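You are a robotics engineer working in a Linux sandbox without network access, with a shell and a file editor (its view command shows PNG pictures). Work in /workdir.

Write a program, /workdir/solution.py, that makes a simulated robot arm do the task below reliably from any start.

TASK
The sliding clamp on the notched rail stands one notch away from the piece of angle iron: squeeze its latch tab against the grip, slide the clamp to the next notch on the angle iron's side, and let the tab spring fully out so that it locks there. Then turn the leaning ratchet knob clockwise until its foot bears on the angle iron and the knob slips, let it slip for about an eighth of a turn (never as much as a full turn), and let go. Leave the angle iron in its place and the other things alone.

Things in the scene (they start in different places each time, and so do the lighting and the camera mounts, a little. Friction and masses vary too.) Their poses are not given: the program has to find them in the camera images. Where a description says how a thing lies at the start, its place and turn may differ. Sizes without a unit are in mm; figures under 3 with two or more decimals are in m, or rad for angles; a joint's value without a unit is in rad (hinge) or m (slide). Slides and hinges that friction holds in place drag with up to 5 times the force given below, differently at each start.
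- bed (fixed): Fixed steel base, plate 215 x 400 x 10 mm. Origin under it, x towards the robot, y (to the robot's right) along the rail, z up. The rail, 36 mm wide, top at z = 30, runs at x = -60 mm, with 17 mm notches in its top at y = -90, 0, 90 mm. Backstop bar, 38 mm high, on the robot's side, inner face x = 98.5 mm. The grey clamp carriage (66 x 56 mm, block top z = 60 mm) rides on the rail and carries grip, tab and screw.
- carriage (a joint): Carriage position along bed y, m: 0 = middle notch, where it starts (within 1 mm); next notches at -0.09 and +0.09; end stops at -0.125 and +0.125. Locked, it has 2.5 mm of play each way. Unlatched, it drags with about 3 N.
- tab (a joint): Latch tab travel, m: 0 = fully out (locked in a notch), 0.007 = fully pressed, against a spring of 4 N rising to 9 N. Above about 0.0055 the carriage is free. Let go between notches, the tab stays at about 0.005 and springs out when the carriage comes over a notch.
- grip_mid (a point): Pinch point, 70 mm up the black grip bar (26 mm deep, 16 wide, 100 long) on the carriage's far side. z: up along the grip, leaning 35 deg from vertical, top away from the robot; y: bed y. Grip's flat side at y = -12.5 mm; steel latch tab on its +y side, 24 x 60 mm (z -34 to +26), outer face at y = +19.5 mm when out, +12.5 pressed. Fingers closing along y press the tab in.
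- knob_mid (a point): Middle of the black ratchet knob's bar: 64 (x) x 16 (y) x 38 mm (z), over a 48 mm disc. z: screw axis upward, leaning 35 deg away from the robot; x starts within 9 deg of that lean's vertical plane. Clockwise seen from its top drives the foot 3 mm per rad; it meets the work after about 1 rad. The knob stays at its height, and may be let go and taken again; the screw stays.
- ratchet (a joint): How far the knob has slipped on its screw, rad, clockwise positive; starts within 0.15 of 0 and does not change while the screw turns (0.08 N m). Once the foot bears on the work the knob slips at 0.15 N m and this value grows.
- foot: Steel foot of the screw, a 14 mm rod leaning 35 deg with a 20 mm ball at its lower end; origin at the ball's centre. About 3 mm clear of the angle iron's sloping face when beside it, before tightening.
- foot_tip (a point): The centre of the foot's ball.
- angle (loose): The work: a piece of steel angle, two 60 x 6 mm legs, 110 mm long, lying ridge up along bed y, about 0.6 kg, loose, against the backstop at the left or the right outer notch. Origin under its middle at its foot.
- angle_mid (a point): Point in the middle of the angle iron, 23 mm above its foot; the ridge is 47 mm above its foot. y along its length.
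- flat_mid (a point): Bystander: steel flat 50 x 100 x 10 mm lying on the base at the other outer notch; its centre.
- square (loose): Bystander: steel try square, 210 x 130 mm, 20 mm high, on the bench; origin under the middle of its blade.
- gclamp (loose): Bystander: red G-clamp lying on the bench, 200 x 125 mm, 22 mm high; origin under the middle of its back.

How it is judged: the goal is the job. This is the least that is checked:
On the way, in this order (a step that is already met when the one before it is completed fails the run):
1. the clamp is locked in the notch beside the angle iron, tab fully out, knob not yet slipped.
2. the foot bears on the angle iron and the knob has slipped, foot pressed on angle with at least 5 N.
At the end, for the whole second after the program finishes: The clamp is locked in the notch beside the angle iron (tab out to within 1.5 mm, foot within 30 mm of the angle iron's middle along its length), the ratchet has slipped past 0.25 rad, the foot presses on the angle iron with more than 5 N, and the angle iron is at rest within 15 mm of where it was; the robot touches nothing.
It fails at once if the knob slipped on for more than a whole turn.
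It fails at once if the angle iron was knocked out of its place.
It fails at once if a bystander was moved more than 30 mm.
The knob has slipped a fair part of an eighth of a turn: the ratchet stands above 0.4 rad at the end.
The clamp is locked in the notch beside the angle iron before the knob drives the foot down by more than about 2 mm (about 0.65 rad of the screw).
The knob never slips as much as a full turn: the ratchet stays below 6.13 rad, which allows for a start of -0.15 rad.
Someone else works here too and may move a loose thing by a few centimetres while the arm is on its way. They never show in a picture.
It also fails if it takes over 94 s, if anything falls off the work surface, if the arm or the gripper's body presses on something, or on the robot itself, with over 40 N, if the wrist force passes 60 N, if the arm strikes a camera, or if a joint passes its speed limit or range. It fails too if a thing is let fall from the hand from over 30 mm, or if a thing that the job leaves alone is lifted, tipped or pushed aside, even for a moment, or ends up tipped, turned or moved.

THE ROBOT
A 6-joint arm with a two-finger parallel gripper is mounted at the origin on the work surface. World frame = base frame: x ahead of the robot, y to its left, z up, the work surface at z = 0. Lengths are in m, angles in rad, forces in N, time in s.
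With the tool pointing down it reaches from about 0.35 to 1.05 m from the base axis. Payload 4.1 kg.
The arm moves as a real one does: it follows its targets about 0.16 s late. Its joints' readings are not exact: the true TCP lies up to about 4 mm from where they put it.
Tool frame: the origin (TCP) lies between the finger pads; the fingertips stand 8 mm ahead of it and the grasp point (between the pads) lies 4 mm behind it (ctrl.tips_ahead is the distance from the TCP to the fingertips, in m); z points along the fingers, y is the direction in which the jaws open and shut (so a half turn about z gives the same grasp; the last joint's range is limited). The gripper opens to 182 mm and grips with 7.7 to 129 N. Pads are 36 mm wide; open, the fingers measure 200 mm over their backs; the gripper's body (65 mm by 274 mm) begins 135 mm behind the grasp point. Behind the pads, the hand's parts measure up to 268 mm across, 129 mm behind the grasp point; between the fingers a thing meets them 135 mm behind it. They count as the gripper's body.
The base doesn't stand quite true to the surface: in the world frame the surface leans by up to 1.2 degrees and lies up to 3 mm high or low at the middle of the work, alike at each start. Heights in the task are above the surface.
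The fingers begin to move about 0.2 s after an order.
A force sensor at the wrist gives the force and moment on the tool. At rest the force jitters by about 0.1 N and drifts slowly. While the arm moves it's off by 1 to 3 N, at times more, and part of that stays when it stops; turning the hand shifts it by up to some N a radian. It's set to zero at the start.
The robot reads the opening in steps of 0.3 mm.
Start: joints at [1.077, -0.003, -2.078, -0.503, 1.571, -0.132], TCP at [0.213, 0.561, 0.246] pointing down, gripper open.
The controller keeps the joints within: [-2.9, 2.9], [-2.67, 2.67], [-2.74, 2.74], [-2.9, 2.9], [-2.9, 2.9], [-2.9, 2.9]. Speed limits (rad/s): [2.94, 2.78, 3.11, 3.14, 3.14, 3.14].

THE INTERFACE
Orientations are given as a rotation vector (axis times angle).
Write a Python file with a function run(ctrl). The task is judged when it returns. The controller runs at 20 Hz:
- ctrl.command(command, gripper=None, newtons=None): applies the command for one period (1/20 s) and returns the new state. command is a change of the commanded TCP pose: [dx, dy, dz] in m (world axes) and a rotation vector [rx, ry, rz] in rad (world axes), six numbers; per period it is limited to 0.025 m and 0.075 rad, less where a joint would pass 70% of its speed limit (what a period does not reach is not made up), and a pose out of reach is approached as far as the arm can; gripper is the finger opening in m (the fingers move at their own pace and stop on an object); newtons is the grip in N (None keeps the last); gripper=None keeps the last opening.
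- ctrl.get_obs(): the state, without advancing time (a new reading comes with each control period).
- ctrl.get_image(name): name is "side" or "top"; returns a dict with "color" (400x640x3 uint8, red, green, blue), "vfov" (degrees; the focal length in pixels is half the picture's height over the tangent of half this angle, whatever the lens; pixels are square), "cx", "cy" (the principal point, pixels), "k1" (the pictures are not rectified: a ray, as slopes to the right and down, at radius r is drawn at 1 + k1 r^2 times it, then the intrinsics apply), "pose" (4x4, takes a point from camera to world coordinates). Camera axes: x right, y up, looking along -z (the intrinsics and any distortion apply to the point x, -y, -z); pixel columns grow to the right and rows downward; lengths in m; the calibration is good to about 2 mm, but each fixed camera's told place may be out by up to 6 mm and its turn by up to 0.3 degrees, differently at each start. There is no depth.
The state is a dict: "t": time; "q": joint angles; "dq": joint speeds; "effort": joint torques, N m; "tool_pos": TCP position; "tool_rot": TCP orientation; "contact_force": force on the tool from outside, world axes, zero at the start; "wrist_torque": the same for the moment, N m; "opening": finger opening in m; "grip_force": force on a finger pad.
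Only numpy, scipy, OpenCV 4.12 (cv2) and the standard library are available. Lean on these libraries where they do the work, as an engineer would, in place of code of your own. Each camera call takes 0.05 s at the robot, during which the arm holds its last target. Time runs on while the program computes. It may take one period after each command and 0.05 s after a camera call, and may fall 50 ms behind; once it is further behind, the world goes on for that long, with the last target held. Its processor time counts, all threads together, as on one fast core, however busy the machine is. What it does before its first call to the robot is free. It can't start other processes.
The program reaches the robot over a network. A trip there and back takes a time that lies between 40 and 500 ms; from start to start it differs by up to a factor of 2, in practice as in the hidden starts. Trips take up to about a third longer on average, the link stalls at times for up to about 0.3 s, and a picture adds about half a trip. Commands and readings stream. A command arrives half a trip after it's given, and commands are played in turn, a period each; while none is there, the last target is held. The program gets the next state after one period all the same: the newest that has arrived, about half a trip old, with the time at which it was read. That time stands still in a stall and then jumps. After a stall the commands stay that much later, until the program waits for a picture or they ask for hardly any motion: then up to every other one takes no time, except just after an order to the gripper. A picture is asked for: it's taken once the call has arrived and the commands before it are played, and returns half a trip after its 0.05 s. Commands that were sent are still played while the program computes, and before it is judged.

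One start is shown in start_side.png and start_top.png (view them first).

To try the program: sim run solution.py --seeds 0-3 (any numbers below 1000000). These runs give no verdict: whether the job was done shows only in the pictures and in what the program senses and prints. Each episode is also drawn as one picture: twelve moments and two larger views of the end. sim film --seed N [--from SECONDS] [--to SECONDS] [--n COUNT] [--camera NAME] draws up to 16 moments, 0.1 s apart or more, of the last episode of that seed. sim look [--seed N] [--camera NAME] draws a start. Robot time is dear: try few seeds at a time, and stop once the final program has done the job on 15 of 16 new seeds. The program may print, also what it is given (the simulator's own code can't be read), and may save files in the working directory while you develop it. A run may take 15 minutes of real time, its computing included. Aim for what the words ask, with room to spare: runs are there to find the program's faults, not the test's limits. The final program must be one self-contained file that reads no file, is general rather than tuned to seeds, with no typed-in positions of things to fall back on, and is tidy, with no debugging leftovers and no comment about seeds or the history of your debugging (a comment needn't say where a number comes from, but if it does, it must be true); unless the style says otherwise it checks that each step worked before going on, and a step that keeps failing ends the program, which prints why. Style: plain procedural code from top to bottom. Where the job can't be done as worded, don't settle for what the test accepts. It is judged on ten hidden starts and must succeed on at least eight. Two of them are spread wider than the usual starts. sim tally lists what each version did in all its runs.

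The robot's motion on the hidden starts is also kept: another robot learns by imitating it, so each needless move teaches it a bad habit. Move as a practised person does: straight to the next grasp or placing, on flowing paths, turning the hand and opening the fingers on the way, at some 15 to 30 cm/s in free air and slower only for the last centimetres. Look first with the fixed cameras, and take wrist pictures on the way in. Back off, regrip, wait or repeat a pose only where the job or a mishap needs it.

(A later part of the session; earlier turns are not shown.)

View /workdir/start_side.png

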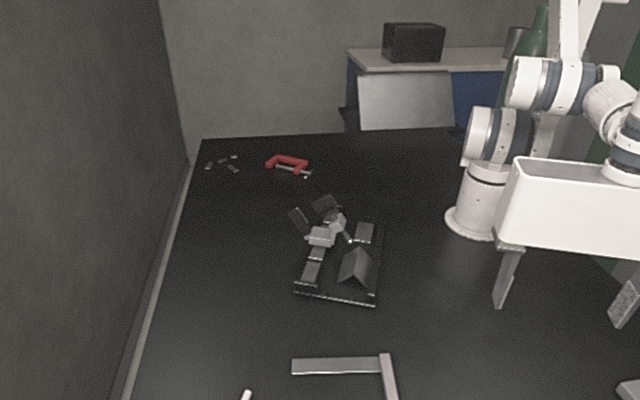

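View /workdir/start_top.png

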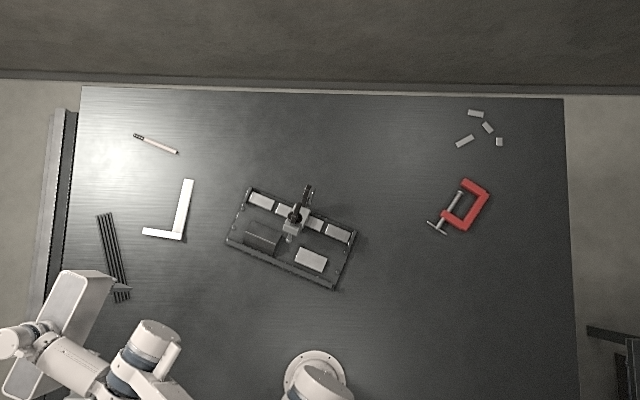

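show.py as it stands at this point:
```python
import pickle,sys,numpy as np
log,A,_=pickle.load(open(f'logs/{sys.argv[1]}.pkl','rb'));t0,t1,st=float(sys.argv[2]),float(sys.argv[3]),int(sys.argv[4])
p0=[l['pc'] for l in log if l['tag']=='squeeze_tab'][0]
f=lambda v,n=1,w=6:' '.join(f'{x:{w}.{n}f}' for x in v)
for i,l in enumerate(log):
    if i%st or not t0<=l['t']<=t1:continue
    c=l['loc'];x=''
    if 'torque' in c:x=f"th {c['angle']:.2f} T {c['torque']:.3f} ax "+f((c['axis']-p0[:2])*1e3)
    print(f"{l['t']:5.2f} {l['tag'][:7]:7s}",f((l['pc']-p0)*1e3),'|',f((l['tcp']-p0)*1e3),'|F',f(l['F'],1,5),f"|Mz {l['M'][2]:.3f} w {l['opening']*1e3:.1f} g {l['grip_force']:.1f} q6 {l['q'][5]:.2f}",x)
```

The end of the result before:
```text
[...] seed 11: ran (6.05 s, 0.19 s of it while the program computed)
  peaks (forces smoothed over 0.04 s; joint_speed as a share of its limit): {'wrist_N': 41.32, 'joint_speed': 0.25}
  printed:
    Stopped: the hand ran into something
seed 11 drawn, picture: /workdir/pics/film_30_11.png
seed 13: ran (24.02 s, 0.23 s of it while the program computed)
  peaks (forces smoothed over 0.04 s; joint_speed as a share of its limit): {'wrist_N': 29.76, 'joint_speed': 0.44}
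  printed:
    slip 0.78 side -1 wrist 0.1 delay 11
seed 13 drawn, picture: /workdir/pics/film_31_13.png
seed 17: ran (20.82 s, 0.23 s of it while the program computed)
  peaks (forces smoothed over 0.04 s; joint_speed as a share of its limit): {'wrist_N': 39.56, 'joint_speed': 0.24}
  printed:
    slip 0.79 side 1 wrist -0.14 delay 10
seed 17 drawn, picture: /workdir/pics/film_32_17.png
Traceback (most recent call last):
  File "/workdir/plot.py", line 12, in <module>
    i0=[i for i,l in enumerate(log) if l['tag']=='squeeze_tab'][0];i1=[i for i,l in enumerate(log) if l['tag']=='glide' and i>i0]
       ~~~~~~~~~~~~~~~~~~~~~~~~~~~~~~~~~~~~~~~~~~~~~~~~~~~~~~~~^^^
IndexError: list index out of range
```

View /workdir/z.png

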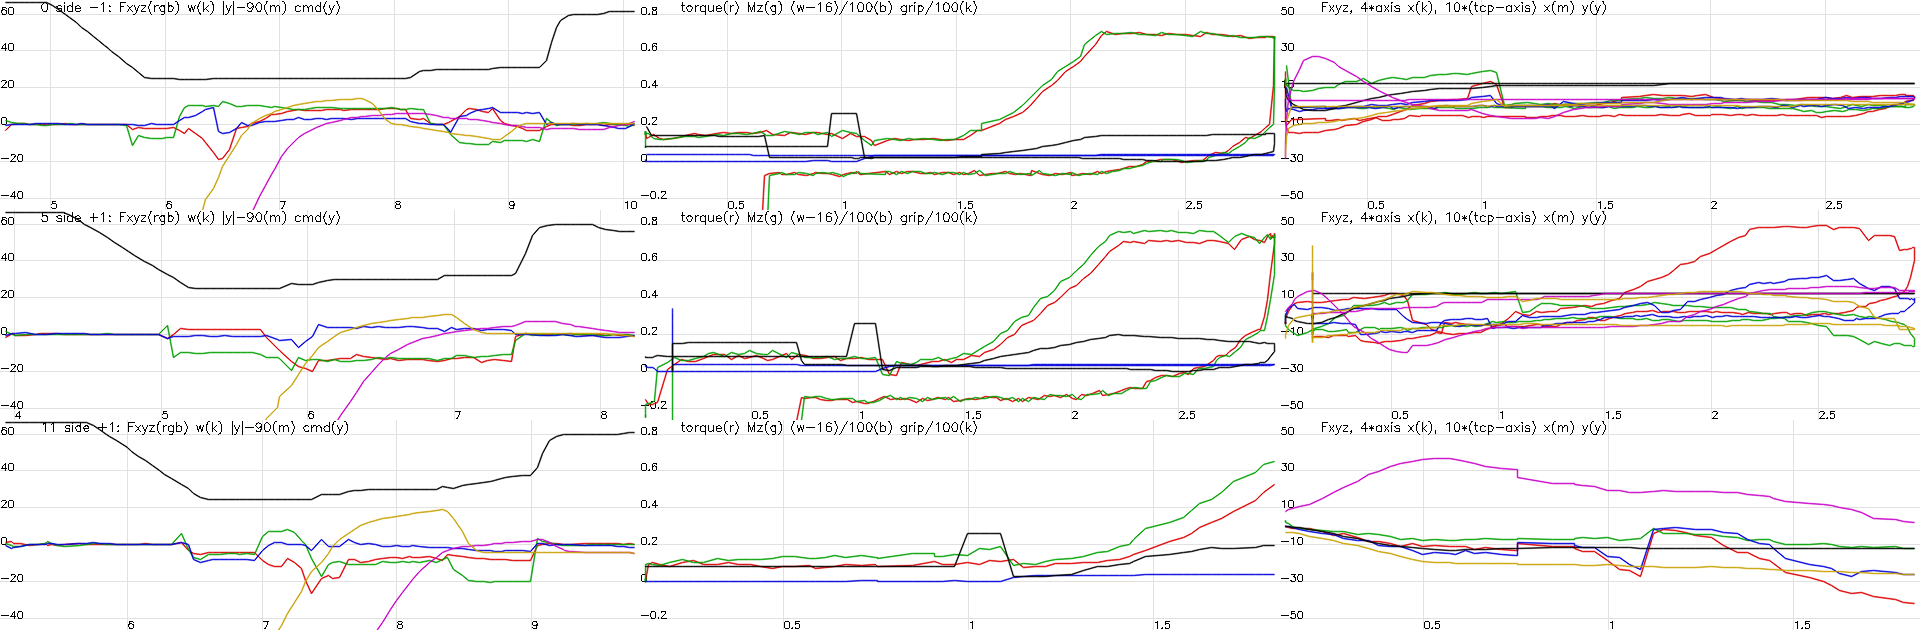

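```bash
cd /workdir; python3 plot.py 5 13 17; python3 - <<'E'
import pickle,numpy as np
np.set_printoptions(precision=1,suppress=True,linewidth=200,floatmode='fixed')
log,A,_=pickle.load(open('logs/11.pkl','rb'));g=log[-1]['loc']['goal']
for l in log[::4]+log[-14:]:print(round(l['t'],2),(l['pc']-g)*1e3,(l['tcp']-g)*1e3,l['F'],l['q'].round(2).tolist(),round(l['opening']*1e3))
E
sim film --seed 11 --from 3.5 --to 6.1 --n 12
```

View /workdir/z.png

```text
0.61 [ 731.6 -274.2 -332.8] [ 731.7 -274.2 -332.8] [ 0.1 -0.0  0.0] [1.08, -0.0, -2.08, -0.5, 1.57, -0.13] 182
0.83 [ 726.1 -272.2 -329.4] [ 731.7 -274.2 -332.8] [0.1 0.1 0.1] [1.08, -0.0, -2.08, -0.5, 1.57, -0.13] 182
1.01 [ 703.4 -263.6 -315.3] [ 731.7 -274.2 -332.8] [-0.0 -0.1  0.0] [1.08, -0.0, -2.08, -0.5, 1.57, -0.13] 182
1.24 [ 663.6 -248.7 -290.7] [ 731.9 -274.6 -331.2] [ 1.2  0.1 -1.5] [1.08, -0.01, -2.08, -0.5, 1.57, -0.13] 157
1.41 [ 618.2 -231.7 -262.6] [ 720.7 -271.0 -322.8] [ 0.1  0.2 -0.5] [1.05, -0.02, -2.09, -0.49, 1.58, -0.13] 116
1.62 [ 572.9 -214.7 -234.5] [ 686.2 -257.8 -302.8] [ 1.1  0.9 -0.6] [0.97, -0.06, -2.12, -0.46, 1.6, -0.12] 70
1.79 [ 527.5 -197.7 -206.5] [ 648.7 -244.0 -279.1] [ 0.3 -0.3  1.5] [0.88, -0.1, -2.15, -0.42, 1.62, -0.12] 66
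2.04 [ 482.1 -180.7 -178.4] [ 595.5 -224.1 -246.1] [ 0.2 -0.5  0.3] [0.74, -0.14, -2.17, -0.36, 1.65, -0.12] 66
2.17 [ 436.8 -163.7 -150.3] [ 565.5 -212.9 -227.5] [-1.0 -0.0 -0.3] [0.66, -0.15, -2.17, -0.32, 1.66, -0.13] 66
2.42 [ 391.4 -146.7 -122.2] [ 510.8 -188.8 -198.4] [-0.5 -0.1  1.1] [0.52, -0.16, -2.18, -0.26, 1.67, -0.14] 66
2.59 [ 346.0 -129.7  -94.1] [ 473.2 -173.2 -174.0] [1.0 0.3 0.1] [0.41, -0.15, -2.16, -0.21, 1.68, -0.15] 66
2.78 [ 300.6 -112.7  -66.1] [ 430.3 -157.3 -147.0] [-0.3 -0.6  2.2] [0.3, -0.12, -2.13, -0.17, 1.68, -0.16] 66
3.04 [255.3 -95.7 -38.0] [ 372.5 -135.8 -111.0] [-0.3 -0.6  0.6] [0.16, -0.06, -2.06, -0.11, 1.68, -0.16] 66
3.23 [209.9 -78.7  -9.9] [ 331.7 -120.9  -85.4] [-0.4  0.2  0.3] [0.07, -0.0, -2.0, -0.07, 1.68, -0.15] 66
3.42 [164.5 -61.7  18.2] [ 287.1 -104.8  -57.4] [ 0.0 -0.9  1.0] [-0.03, 0.07, -1.92, -0.02, 1.68, -0.12] 66
3.62 [119.2 -44.7  46.2] [242.3 -88.6 -29.3] [-0.2 -1.2  1.2] [-0.11, 0.15, -1.83, 0.03, 1.68, -0.09] 66
3.72 [ 73.8 -27.7  74.3] [222.6 -81.3 -17.1] [ 1.0 -0.3 -0.5] [-0.15, 0.19, -1.78, 0.05, 1.68, -0.07] 66
4.02 [ 32.5 -12.2  99.0] [157.2 -56.4  24.1] [-0.3 -1.2  1.0] [-0.25, 0.32, -1.61, 0.14, 1.68, -0.01] 66
4.22 [  7.4  -2.8 101.6] [135.9 -50.4  35.6] [ 28.0 -14.0  -9.1] [-0.28, 0.38, -1.55, 0.17, 1.7, 0.02] 66
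3.58 [130.5 -48.9  39.2] [253.4 -92.6 -36.3] [0.6 0.8 0.5] [-0.09, 0.13, -1.85, 0.01, 1.68, -0.1] 66
3.62 [119.2 -44.7  46.2] [242.3 -88.6 -29.3] [-0.2 -1.2  1.2] [-0.11, 0.15, -1.83, 0.03, 1.68, -0.09] 66
3.66 [107.8 -40.4  53.3] [235.1 -85.9 -24.8] [ 1.7 -0.3  0.2] [-0.12, 0.17, -1.81, 0.03, 1.68, -0.08] 66
3.71 [ 96.5 -36.2  60.3] [224.4 -81.9 -18.2] [ 1.0 -0.5  0.0] [-0.14, 0.19, -1.79, 0.05, 1.68, -0.07] 66
3.72 [ 85.1 -31.9  67.3] [222.6 -81.3 -17.1] [ 1.0 -0.3 -0.5] [-0.15, 0.19, -1.78, 0.05, 1.68, -0.07] 66
3.72 [ 73.8 -27.7  74.3] [222.6 -81.3 -17.1] [ 1.0 -0.3 -0.5] [-0.15, 0.19, -1.78, 0.05, 1.68, -0.07] 66
3.72 [ 62.6 -23.5  81.3] [222.6 -81.3 -17.1] [ 1.0 -0.3 -0.5] [-0.15, 0.19, -1.78, 0.05, 1.68, -0.07] 66
3.92 [ 51.8 -19.4  87.9] [178.0 -64.4  11.1] [ 0.4 -1.1 -0.2] [-0.22, 0.28, -1.67, 0.11, 1.68, -0.03] 66
3.96 [ 41.7 -15.6  94.0] [170.5 -61.5  15.8] [ 0.6 -1.6  0.2] [-0.23, 0.3, -1.65, 0.12, 1.68, -0.02] 66
4.02 [ 32.5 -12.2  99.0] [157.2 -56.4  24.1] [-0.3 -1.2  1.0] [-0.25, 0.32, -1.61, 0.14, 1.68, -0.01] 66
4.07 [ 24.4  -9.1 102.5] [146.5 -52.6  30.6] [-2.9  1.0  1.7] [-0.26, 0.35, -1.59, 0.15, 1.68, 0.0] 66
4.12 [ 17.5  -6.5 104.2] [139.9 -51.6  34.0] [13.3 -7.1 -2.9] [-0.27, 0.36, -1.56, 0.16, 1.69, 0.01] 66
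4.17 [ 11.8  -4.4 104.0] [136.9 -50.5  35.0] [ 16.6 -10.5  -3.9] [-0.28, 0.37, -1.55, 0.16, 1.69, 0.02] 66
4.22 [  7.4  -2.8 101.6] [135.9 -50.4  35.6] [ 28.0 -14.0  -9.1] [-0.28, 0.38, -1.55, 0.17, 1.7, 0.02] 66
picture: /workdir/pics/part_0_11.png
```

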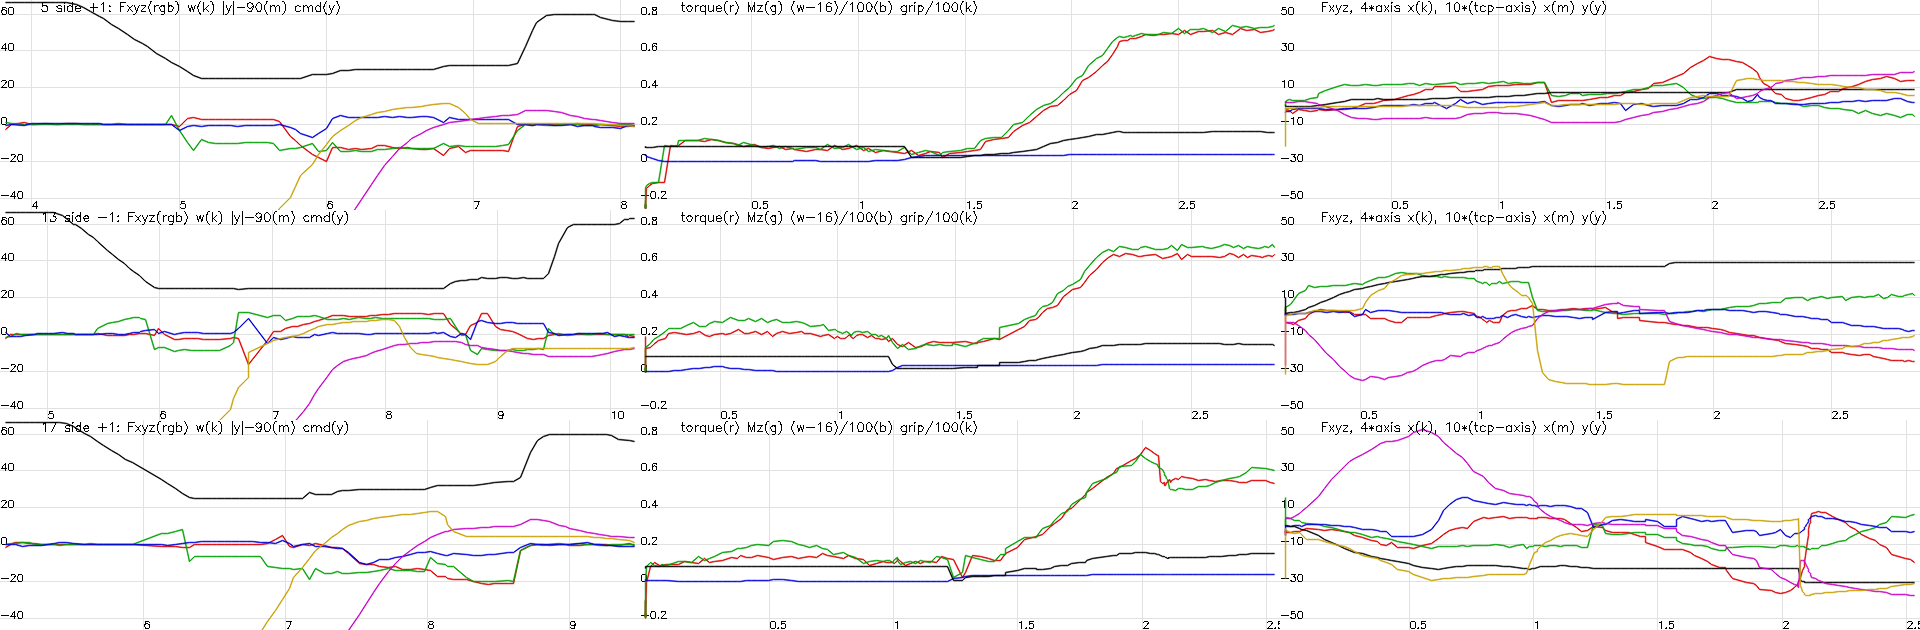

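```bash
cd /workdir; python3 show.py 17 14.6 19.3 1 | cut -c1-190
```

```text
14.61 turn_kn   86.1   91.0    8.8 |   89.6   87.0    7.8 |F  -3.4  -4.9   2.8 |Mz 0.130 w 18.9 g 2.5 q6 1.20 th 1.32 T 0.140 ax   89.5   86.5
14.67 turn_kn   86.1   90.9    8.8 |   89.6   87.0    7.8 |F  -3.7  -4.4   3.3 |Mz 0.120 w 19.1 g 2.6 q6 1.23 th 1.35 T 0.132 ax   89.5   86.5
14.72 turn_kn   86.1   90.8    8.8 |   89.6   87.0    7.8 |F  -3.7  -4.3   2.9 |Mz 0.110 w 19.1 g 2.8 q6 1.26 th 1.38 T 0.122 ax   89.5   86.5
14.76 turn_kn   86.1   90.7    8.8 |   89.6   87.1    7.8 |F  -4.8  -3.6   2.6 |Mz 0.108 w 19.1 g 3.0 q6 1.28 th 1.41 T 0.112 ax   89.5   86.5
14.79 turn_kn   86.1   90.7    8.8 |   89.5   87.1    7.8 |F  -5.7  -3.7   2.4 |Mz 0.146 w 19.1 g 3.3 q6 1.30 th 1.43 T 0.111 ax   89.5   86.5
14.79 turn_kn   86.1   90.6    8.8 |   89.5   87.1    7.8 |F  -5.7  -3.7   2.4 |Mz 0.146 w 19.1 g 3.3 q6 1.30 th 1.45 T 0.149 ax   89.5   86.5
14.88 turn_kn   86.1   90.6    8.8 |   89.5   87.1    7.8 |F  -8.8  -4.5   3.4 |Mz 0.178 w 19.1 g 4.7 q6 1.35 th 1.45 T 0.149 ax   89.5   86.5
14.93 turn_kn   86.1   90.6    8.8 |   89.5   87.1    7.8 |F -11.0  -4.5   2.5 |Mz 0.218 w 19.1 g 5.9 q6 1.38 th 1.50 T 0.183 ax   89.5   86.5
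15.03 turn_kn   86.0   90.6    8.8 |   89.3   87.1    7.9 |F -12.9  -6.1  -0.3 |Mz 0.236 w 19.1 g 6.7 q6 1.43 th 1.53 T 0.225 ax   89.5   86.5
15.03 turn_kn   86.0   90.6    8.8 |   89.3   87.1    7.9 |F -12.9  -6.1  -0.3 |Mz 0.236 w 19.1 g 6.7 q6 1.43 th 1.57 T 0.245 ax   89.5   86.5
15.07 turn_kn   85.9   90.6    8.8 |   89.2   87.1    7.8 |F -12.9  -7.6   3.6 |Mz 0.244 w 19.1 g 6.3 q6 1.45 th 1.57 T 0.245 ax   89.5   86.5
15.18 turn_kn   85.9   90.6    8.8 |   89.0   87.0    7.8 |F -12.7  -9.6   5.3 |Mz 0.284 w 19.1 g 6.4 q6 1.48 th 1.60 T 0.254 ax   89.5   86.5
15.22 turn_kn   85.8   90.5    8.8 |   88.9   87.0    7.8 |F -14.2 -10.1   4.0 |Mz 0.302 w 19.1 g 6.9 q6 1.50 th 1.63 T 0.296 ax   89.5   86.5
15.28 turn_kn   85.8   90.5    8.8 |   88.8   87.0    7.8 |F -15.8 -10.7   3.4 |Mz 0.327 w 19.1 g 7.7 q6 1.53 th 1.65 T 0.315 ax   89.5   86.5
15.32 turn_kn   85.7   90.4    8.8 |   88.8   87.0    7.8 |F -17.8 -10.9   2.7 |Mz 0.370 w 19.1 g 8.4 q6 1.55 th 1.67 T 0.343 ax   89.5   86.5
15.36 turn_kn   85.6   90.4    8.8 |   88.7   87.0    7.8 |F -19.1 -11.3   3.2 |Mz 0.377 w 19.1 g 8.8 q6 1.57 th 1.70 T 0.387 ax   89.5   86.5
15.42 turn_kn   85.5   90.4    8.8 |   88.6   87.0    7.8 |F -20.9 -12.2   2.7 |Mz 0.415 w 19.1 g 9.5 q6 1.60 th 1.72 T 0.396 ax   89.5   86.5
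15.47 turn_kn   85.4   90.3    8.8 |   88.4   87.0    7.9 |F -22.5 -13.1   2.7 |Mz 0.444 w 19.1 g 10.2 q6 1.63 th 1.75 T 0.437 ax   89.5   86.5
15.47 turn_kn   85.3   90.3    8.8 |   88.4   87.0    7.9 |F -22.5 -13.3   2.8 |Mz 0.457 w 19.1 g 10.3 q6 1.63 th 1.77 T 0.470 ax   89.5   86.5
15.52 turn_kn   85.1   90.2    8.8 |   88.3   86.9    7.9 |F -24.2 -11.9   1.9 |Mz 0.480 w 19.1 g 11.1 q6 1.65 th 1.78 T 0.483 ax   89.5   86.5
15.62 turn_kn   85.0   90.1    8.8 |   87.9   86.8    8.0 |F -28.4 -11.7  -3.5 |Mz 0.533 w 19.4 g 12.5 q6 1.71 th 1.80 T 0.505 ax   89.5   86.5
15.68 turn_kn   84.8   90.1    8.8 |   87.8   86.8    8.0 |F -30.5 -11.3  -2.4 |Mz 0.558 w 19.4 g 13.4 q6 1.74 th 1.86 T 0.562 ax   89.5   86.5
15.70 turn_kn   84.7   90.1    8.8 |   87.7   86.8    8.0 |F -31.2 -11.0  -2.5 |Mz 0.584 w 19.4 g 13.8 q6 1.75 th 1.88 T 0.588 ax   89.5   86.5
15.72 turn_kn   84.5   90.0    8.8 |   87.6   86.8    8.0 |F -32.1 -11.1  -2.9 |Mz 0.589 w 19.4 g 14.2 q6 1.76 th 1.90 T 0.614 ax   89.5   86.5
15.82 turn_kn   84.3   90.0    8.8 |   87.2   86.7    8.1 |F -34.6 -11.2  -5.1 |Mz 0.622 w 19.4 g 14.8 q6 1.81 th 1.91 T 0.620 ax   89.5   86.5
15.86 turn_kn   84.1   89.9    8.8 |   87.1   86.7    8.1 |F -35.3 -11.4  -4.2 |Mz 0.629 w 19.4 g 15.2 q6 1.83 th 1.96 T 0.656 ax   89.5   86.5
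15.91 turn_kn   83.9   89.9    8.8 |   86.9   86.7    8.1 |F -36.0 -11.4  -3.4 |Mz 0.651 w 19.4 g 15.6 q6 1.85 th 1.97 T 0.665 ax   89.5   86.5
15.97 turn_kn   83.7   89.8    8.8 |   86.7   86.7    8.0 |F -36.9 -10.8  -2.1 |Mz 0.686 w 19.4 g 15.7 q6 1.87 th 1.99 T 0.690 ax   89.5   86.5
16.02 turn_kn   83.4   89.8    8.8 |   86.5   86.8    8.1 |F -36.0 -10.6  -5.3 |Mz 0.666 w 19.4 g 15.4 q6 1.89 th 2.02 T 0.726 ax   89.5   86.5
16.07 turn_kn   83.2   89.8    8.8 |   86.4   86.8    8.1 |F -35.0 -11.1  -6.4 |Mz 0.649 w 19.4 g 15.1 q6 1.90 th 2.03 T 0.708 ax   89.5   86.5
16.12 turn_kn   83.0   89.7    8.8 |   86.3   86.8    8.1 |F -33.3 -10.9  -4.3 |Mz 0.639 w 19.4 g 14.8 q6 1.91 th 2.05 T 0.694 ax   89.5   86.5
16.16 turn_kn   82.8   89.7    8.8 |   86.2   86.8    8.1 |F -31.7 -10.7  -4.3 |Mz 0.635 w 19.4 g 14.6 q6 1.92 th 2.06 T 0.686 ax   89.5   86.5
16.21 turn_kn   82.6   89.6    8.8 |   86.1   86.9    8.1 |F -30.1 -11.0  -4.3 |Mz 0.621 w 19.4 g 14.3 q6 1.93 th 2.07 T 0.681 ax   89.5   86.5
16.25 turn_kn   82.4   89.6    8.8 |   86.1   86.9    8.1 |F -28.2 -11.0  -3.6 |Mz 0.612 w 19.4 g 14.1 q6 1.93 th 2.08 T 0.542 ax   87.9   90.1
16.32 turn_kn   82.3   89.5    8.8 |   85.9   86.9    8.1 |F -24.3 -11.3  -2.5 |Mz 0.605 w 19.4 g 13.7 q6 1.94 th 2.08 T 0.530 ax   87.8   90.5
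16.37 turn_kn   82.1   89.5    8.8 |   85.8   86.9    8.0 |F -22.0 -11.4  -1.7 |Mz 0.583 w 19.4 g 13.4 q6 1.94 th 2.09 T 0.536 ax   87.7   90.6
16.40 turn_kn   82.0   89.5    8.8 |   85.7   86.9    8.0 |F -19.8 -11.6  -1.1 |Mz 0.575 w 19.4 g 13.2 q6 1.95 th 2.09 T 0.521 ax   87.7   90.7
16.47 turn_kn   81.9   89.4    8.8 |   85.6   86.9    8.0 |F -15.8 -11.8  -0.1 |Mz 0.572 w 19.4 g 12.9 q6 1.95 th 2.09 T 0.522 ax   87.7   90.7
16.52 turn_kn   81.9   89.4    8.8 |   85.5   87.0    8.0 |F -12.4 -11.9   0.6 |Mz 0.557 w 19.4 g 12.6 q6 1.95 th 2.10 T 0.536 ax   87.6   90.7
16.57 turn_kn   81.8   89.3    8.8 |   85.4   87.0    8.0 |F  -8.2 -12.5   1.4 |Mz 0.551 w 19.4 g 12.4 q6 1.96 th 2.10 T 0.536 ax   87.6   90.8
16.62 turn_kn   81.8   89.3    8.8 |   85.3   87.0    8.0 |F  -5.1 -12.3   2.5 |Mz 0.533 w 19.4 g 12.7 q6 1.96 th 2.10 T 0.549 ax   87.6   90.8
16.68 turn_kn   81.8   89.2    8.8 |   85.2   87.0    8.0 |F  -2.0 -12.6   3.4 |Mz 0.531 w 19.4 g 12.5 q6 1.96 th 2.11 T 0.543 ax   87.6   90.8
16.73 turn_kn   81.8   89.2    8.8 |   85.1   87.1    8.0 |F   0.8 -12.7   4.0 |Mz 0.506 w 19.4 g 12.8 q6 1.97 th 2.11 T 0.555 ax   87.6   90.8
16.74 turn_kn   81.8   89.1    8.8 |   85.0   87.1    8.0 |F   1.7 -12.7   4.2 |Mz 0.498 w 19.4 g 12.7 q6 1.97 th 2.11 T 0.541 ax   87.6   90.8
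16.78 turn_kn   81.8   89.1    8.8 |   85.0   87.1    8.0 |F   3.5 -12.8   4.6 |Mz 0.498 w 19.4 g 12.7 q6 1.97 th 2.12 T 0.537 ax   87.6   90.8
16.88 turn_kn   81.8   89.0    8.8 |   84.8   87.1    8.0 |F   7.0 -12.5   5.0 |Mz 0.498 w 19.4 g 12.8 q6 1.99 th 2.12 T 0.545 ax   87.6   90.8
16.92 turn_kn   81.8   88.9    8.8 |   84.7   87.1    8.0 |F   7.4 -12.5   5.6 |Mz 0.492 w 19.4 g 12.8 q6 2.00 th 2.14 T 0.559 ax   87.6   90.8
16.97 turn_kn   81.8   88.9    8.8 |   84.7   87.2    8.0 |F   8.0 -12.3   5.4 |Mz 0.504 w 19.4 g 12.7 q6 2.01 th 2.15 T 0.555 ax   87.6   90.8
17.01 turn_kn   81.8   88.8    8.8 |   84.6   87.2    8.0 |F   7.6 -10.9   5.0 |Mz 0.506 w 19.4 g 12.7 q6 2.03 th 2.16 T 0.570 ax   87.6   90.8
17.07 turn_kn   81.8   88.8    8.8 |   84.5   87.2    8.0 |F   7.2 -10.4   4.1 |Mz 0.501 w 19.4 g 12.8 q6 2.06 th 2.18 T 0.566 ax   87.6   90.9
17.12 turn_kn   81.9   88.8    8.8 |   84.4   87.3    8.0 |F   4.9  -9.6   3.9 |Mz 0.497 w 19.4 g 12.8 q6 2.08 th 2.20 T 0.559 ax   87.6   90.9
17.18 turn_kn   81.9   88.7    8.8 |   84.4   87.3    8.0 |F   3.4  -8.4   3.6 |Mz 0.512 w 19.4 g 12.9 q6 2.11 th 2.23 T 0.546 ax   87.6   90.9
17.21 turn_kn   81.9   88.7    8.8 |   84.3   87.3    8.0 |F   2.0  -7.7   2.5 |Mz 0.514 w 19.4 g 13.0 q6 2.12 th 2.25 T 0.552 ax   87.6   90.9
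17.26 turn_kn   81.9   88.7    8.8 |   84.3   87.4    8.0 |F  -0.5  -6.3   2.5 |Mz 0.522 w 19.4 g 13.2 q6 2.15 th 2.27 T 0.546 ax   87.6   90.9
17.30 turn_kn   81.9   88.7    8.8 |   84.2   87.4    8.0 |F  -2.1  -4.6   2.0 |Mz 0.538 w 19.4 g 13.4 q6 2.17 th 2.30 T 0.541 ax   87.6   90.9
17.36 turn_kn   81.9   88.7    8.8 |   84.1   87.4    8.0 |F  -4.5  -3.2   1.0 |Mz 0.550 w 19.4 g 13.6 q6 2.20 th 2.32 T 0.547 ax   87.6   90.9
17.41 turn_kn   81.9   88.7    8.8 |   84.1   87.5    8.0 |F  -6.6  -1.7   0.3 |Mz 0.561 w 19.4 g 13.9 q6 2.23 th 2.35 T 0.545 ax   87.6   90.9
17.43 turn_kn   81.8   88.7    8.8 |   84.1   87.5    8.0 |F  -7.9  -0.8  -0.4 |Mz 0.563 w 19.4 g 14.0 q6 2.24 th 2.38 T 0.544 ax   87.6   91.0
17.48 turn_kn   81.8   88.7    8.8 |   84.0   87.6    8.0 |F -10.1   0.6  -0.7 |Mz 0.571 w 19.4 g 14.3 q6 2.27 th 2.39 T 0.539 ax   87.6   91.0
17.52 turn_kn   81.8   88.7    8.8 |   84.0   87.6    8.0 |F -11.8   1.8  -0.9 |Mz 0.593 w 19.4 g 14.5 q6 2.29 th 2.42 T 0.534 ax   87.6   91.0
17.62 turn_kn   81.7   88.7    8.8 |   83.9   87.7    8.1 |F -15.7   5.3  -2.7 |Mz 0.616 w 19.4 g 15.0 q6 2.35 th 2.44 T 0.546 ax   87.6   91.0
17.68 turn_kn   81.7   88.7    8.8 |   83.9   87.8    8.1 |F -17.6   4.8  -3.2 |Mz 0.611 w 19.4 g 15.0 q6 2.37 th 2.49 T 0.545 ax   87.6   91.0
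17.72 turn_kn   81.6   88.7    8.8 |   83.8   87.8    8.1 |F -18.4   5.7  -3.4 |Mz 0.609 w 19.4 g 15.2 q6 2.39 th 2.52 T 0.537 ax   87.6   91.0
17.75 turn_kn   81.5   88.7    8.8 |   83.8   87.9    8.1 |F -19.6   6.5  -2.9 |Mz 0.604 w 19.4 g 15.3 q6 2.40 th 2.53 T 0.529 ax   87.6   91.0
17.82 let_go    81.5   88.7    8.8 |   83.8   88.0    8.1 |F -21.1   5.9  -3.1 |Mz 0.622 w 19.4 g 15.1 q6 2.41 
17.88 let_go    81.5   88.7    8.8 |   83.8   88.0    8.1 |F -20.9   6.6  -3.8 |Mz 0.628 w 19.4 g 15.2 q6 2.43 
17.93 let_go    81.5   88.7    8.8 |   83.7   88.0    8.1 |F -21.3   7.0  -4.0 |Mz 0.621 w 19.4 g 15.3 q6 2.43 
17.94 let_go    81.5   88.7    8.8 |   83.7   88.0    8.1 |F -21.3   7.1  -3.9 |Mz 0.622 w 19.4 g 15.3 q6 2.43 
17.97 let_go    81.5   88.7    8.8 |   83.7   88.0    8.1 |F -21.4   7.1  -4.0 |Mz 0.635 w 19.4 g 15.3 q6 2.44 
18.07 let_go    81.5   88.7    8.8 |   83.7   88.0    8.1 |F -20.5   7.3  -3.6 |Mz 0.616 w 19.4 g 15.2 q6 2.44 
18.11 do_job    81.5   88.7    8.9 |   83.7   88.0    8.1 |F -19.6   7.4  -3.3 |Mz 0.624 w 19.4 g 15.2 q6 2.44 
18.16 do_job    81.5   88.7    9.4 |   83.6   88.0    8.1 |F -18.4   7.2  -3.0 |Mz 0.616 w 19.4 g 15.1 q6 2.44 
18.22 do_job    81.5   88.7   10.8 |   83.6   88.0    8.1 |F -16.8   7.0  -2.7 |Mz 0.606 w 19.4 g 15.0 q6 2.44 
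18.24 do_job    81.5   88.7   13.4 |   83.6   88.0    8.1 |F -16.4   7.0  -2.6 |Mz 0.616 w 19.4 g 15.0 q6 2.44 
18.29 do_job    81.5   88.7   17.3 |   83.5   88.0    8.1 |F -15.8   6.9  -2.3 |Mz 0.608 w 19.4 g 15.0 q6 2.44 
18.36 do_job    81.5   88.7   22.5 |   83.7   87.9    8.0 |F   1.6   0.6  -0.5 |Mz 0.001 w 23.3 g 0.0 q6 2.44 
18.43 do_job    81.5   88.7   28.9 |   83.7   87.9    8.0 |F   1.4   1.6   0.0 |Mz -0.004 w 36.7 g 0.0 q6 2.44 
18.48 do_job    81.5   88.7   36.1 |   83.5   88.0    8.2 |F   1.8   1.5  -0.4 |Mz 0.008 w 45.3 g 0.0 q6 2.45 
18.52 do_job    81.5   88.7   43.8 |   83.1   88.6    8.7 |F   1.8   1.6   0.4 |Mz 0.009 w 48.5 g 0.0 q6 2.45 
18.57 do_job    81.5   88.7   51.5 |   83.0   88.9    9.0 |F   1.6   1.3   0.2 |Mz -0.004 w 49.3 g 0.0 q6 2.45 
18.62 do_job    81.5   88.7   58.7 |   82.7   89.2    9.5 |F   1.6   1.3  -0.1 |Mz -0.012 w 49.8 g 0.0 q6 2.45 
18.68 do_job    81.5   88.7   65.1 |   82.6   89.4   10.3 |F   1.8   1.5  -0.1 |Mz -0.006 w 50.0 g 0.0 q6 2.45 
18.73 do_job    81.5   88.7   70.3 |   82.6   89.6   11.9 |F   2.1   1.3  -0.9 |Mz 0.011 w 50.0 g 0.0 q6 2.45 
18.76 do_job    81.5   88.7   74.2 |   82.6   89.8   13.6 |F   1.9   1.7  -1.2 |Mz 0.012 w 50.0 g 0.0 q6 2.45 
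18.80 do_job    81.5   88.7   76.8 |   82.7   90.1   16.5 |F   1.6   2.0  -1.5 |Mz 0.013 w 50.0 g 0.0 q6 2.45 
18.87 do_job    81.5   88.7   78.2 |   82.6   90.8   23.2 |F   1.6   1.1  -1.3 |Mz 0.002 w 50.0 g 0.0 q6 2.45 
18.92 do_job    81.5   88.7   78.7 |   82.5   91.5   29.7 |F   1.4   1.2  -0.5 |Mz -0.020 w 50.0 g 0.0 q6 2.45 
18.97 do_job    81.5   88.7   78.8 |   82.3   92.0   36.8 |F   1.2   1.6  -0.5 |Mz -0.016 w 50.0 g 0.0 q6 2.45 
19.01 w_do_jo   81.5   88.7   78.8 |   82.1   92.2   43.1 |F   1.7   1.3  -0.2 |Mz 0.005 w 50.0 g 0.0 q6 2.45 
19.06 w_do_jo   81.5   88.7   78.8 |   82.0   92.3   50.7 |F   1.1   2.1  -1.2 |Mz 0.013 w 50.0 g 0.0 q6 2.45 
19.11 w_do_jo   81.5   88.7   78.8 |   81.8   92.5   57.9 |F   0.7   1.4  -0.3 |Mz 0.003 w 50.0 g 0.0 q6 2.45 
19.18 w_do_jo   81.5   88.7   78.8 |   81.5   92.7   66.4 |F   1.1   1.7   0.9 |Mz -0.003 w 50.0 g 0.0 q6 2.45 
19.23 w_do_jo   81.5   88.7   78.8 |   81.4   92.8   71.4 |F   1.0   1.4   0.9 |Mz 0.007 w 50.0 g 0.0 q6 2.45
```

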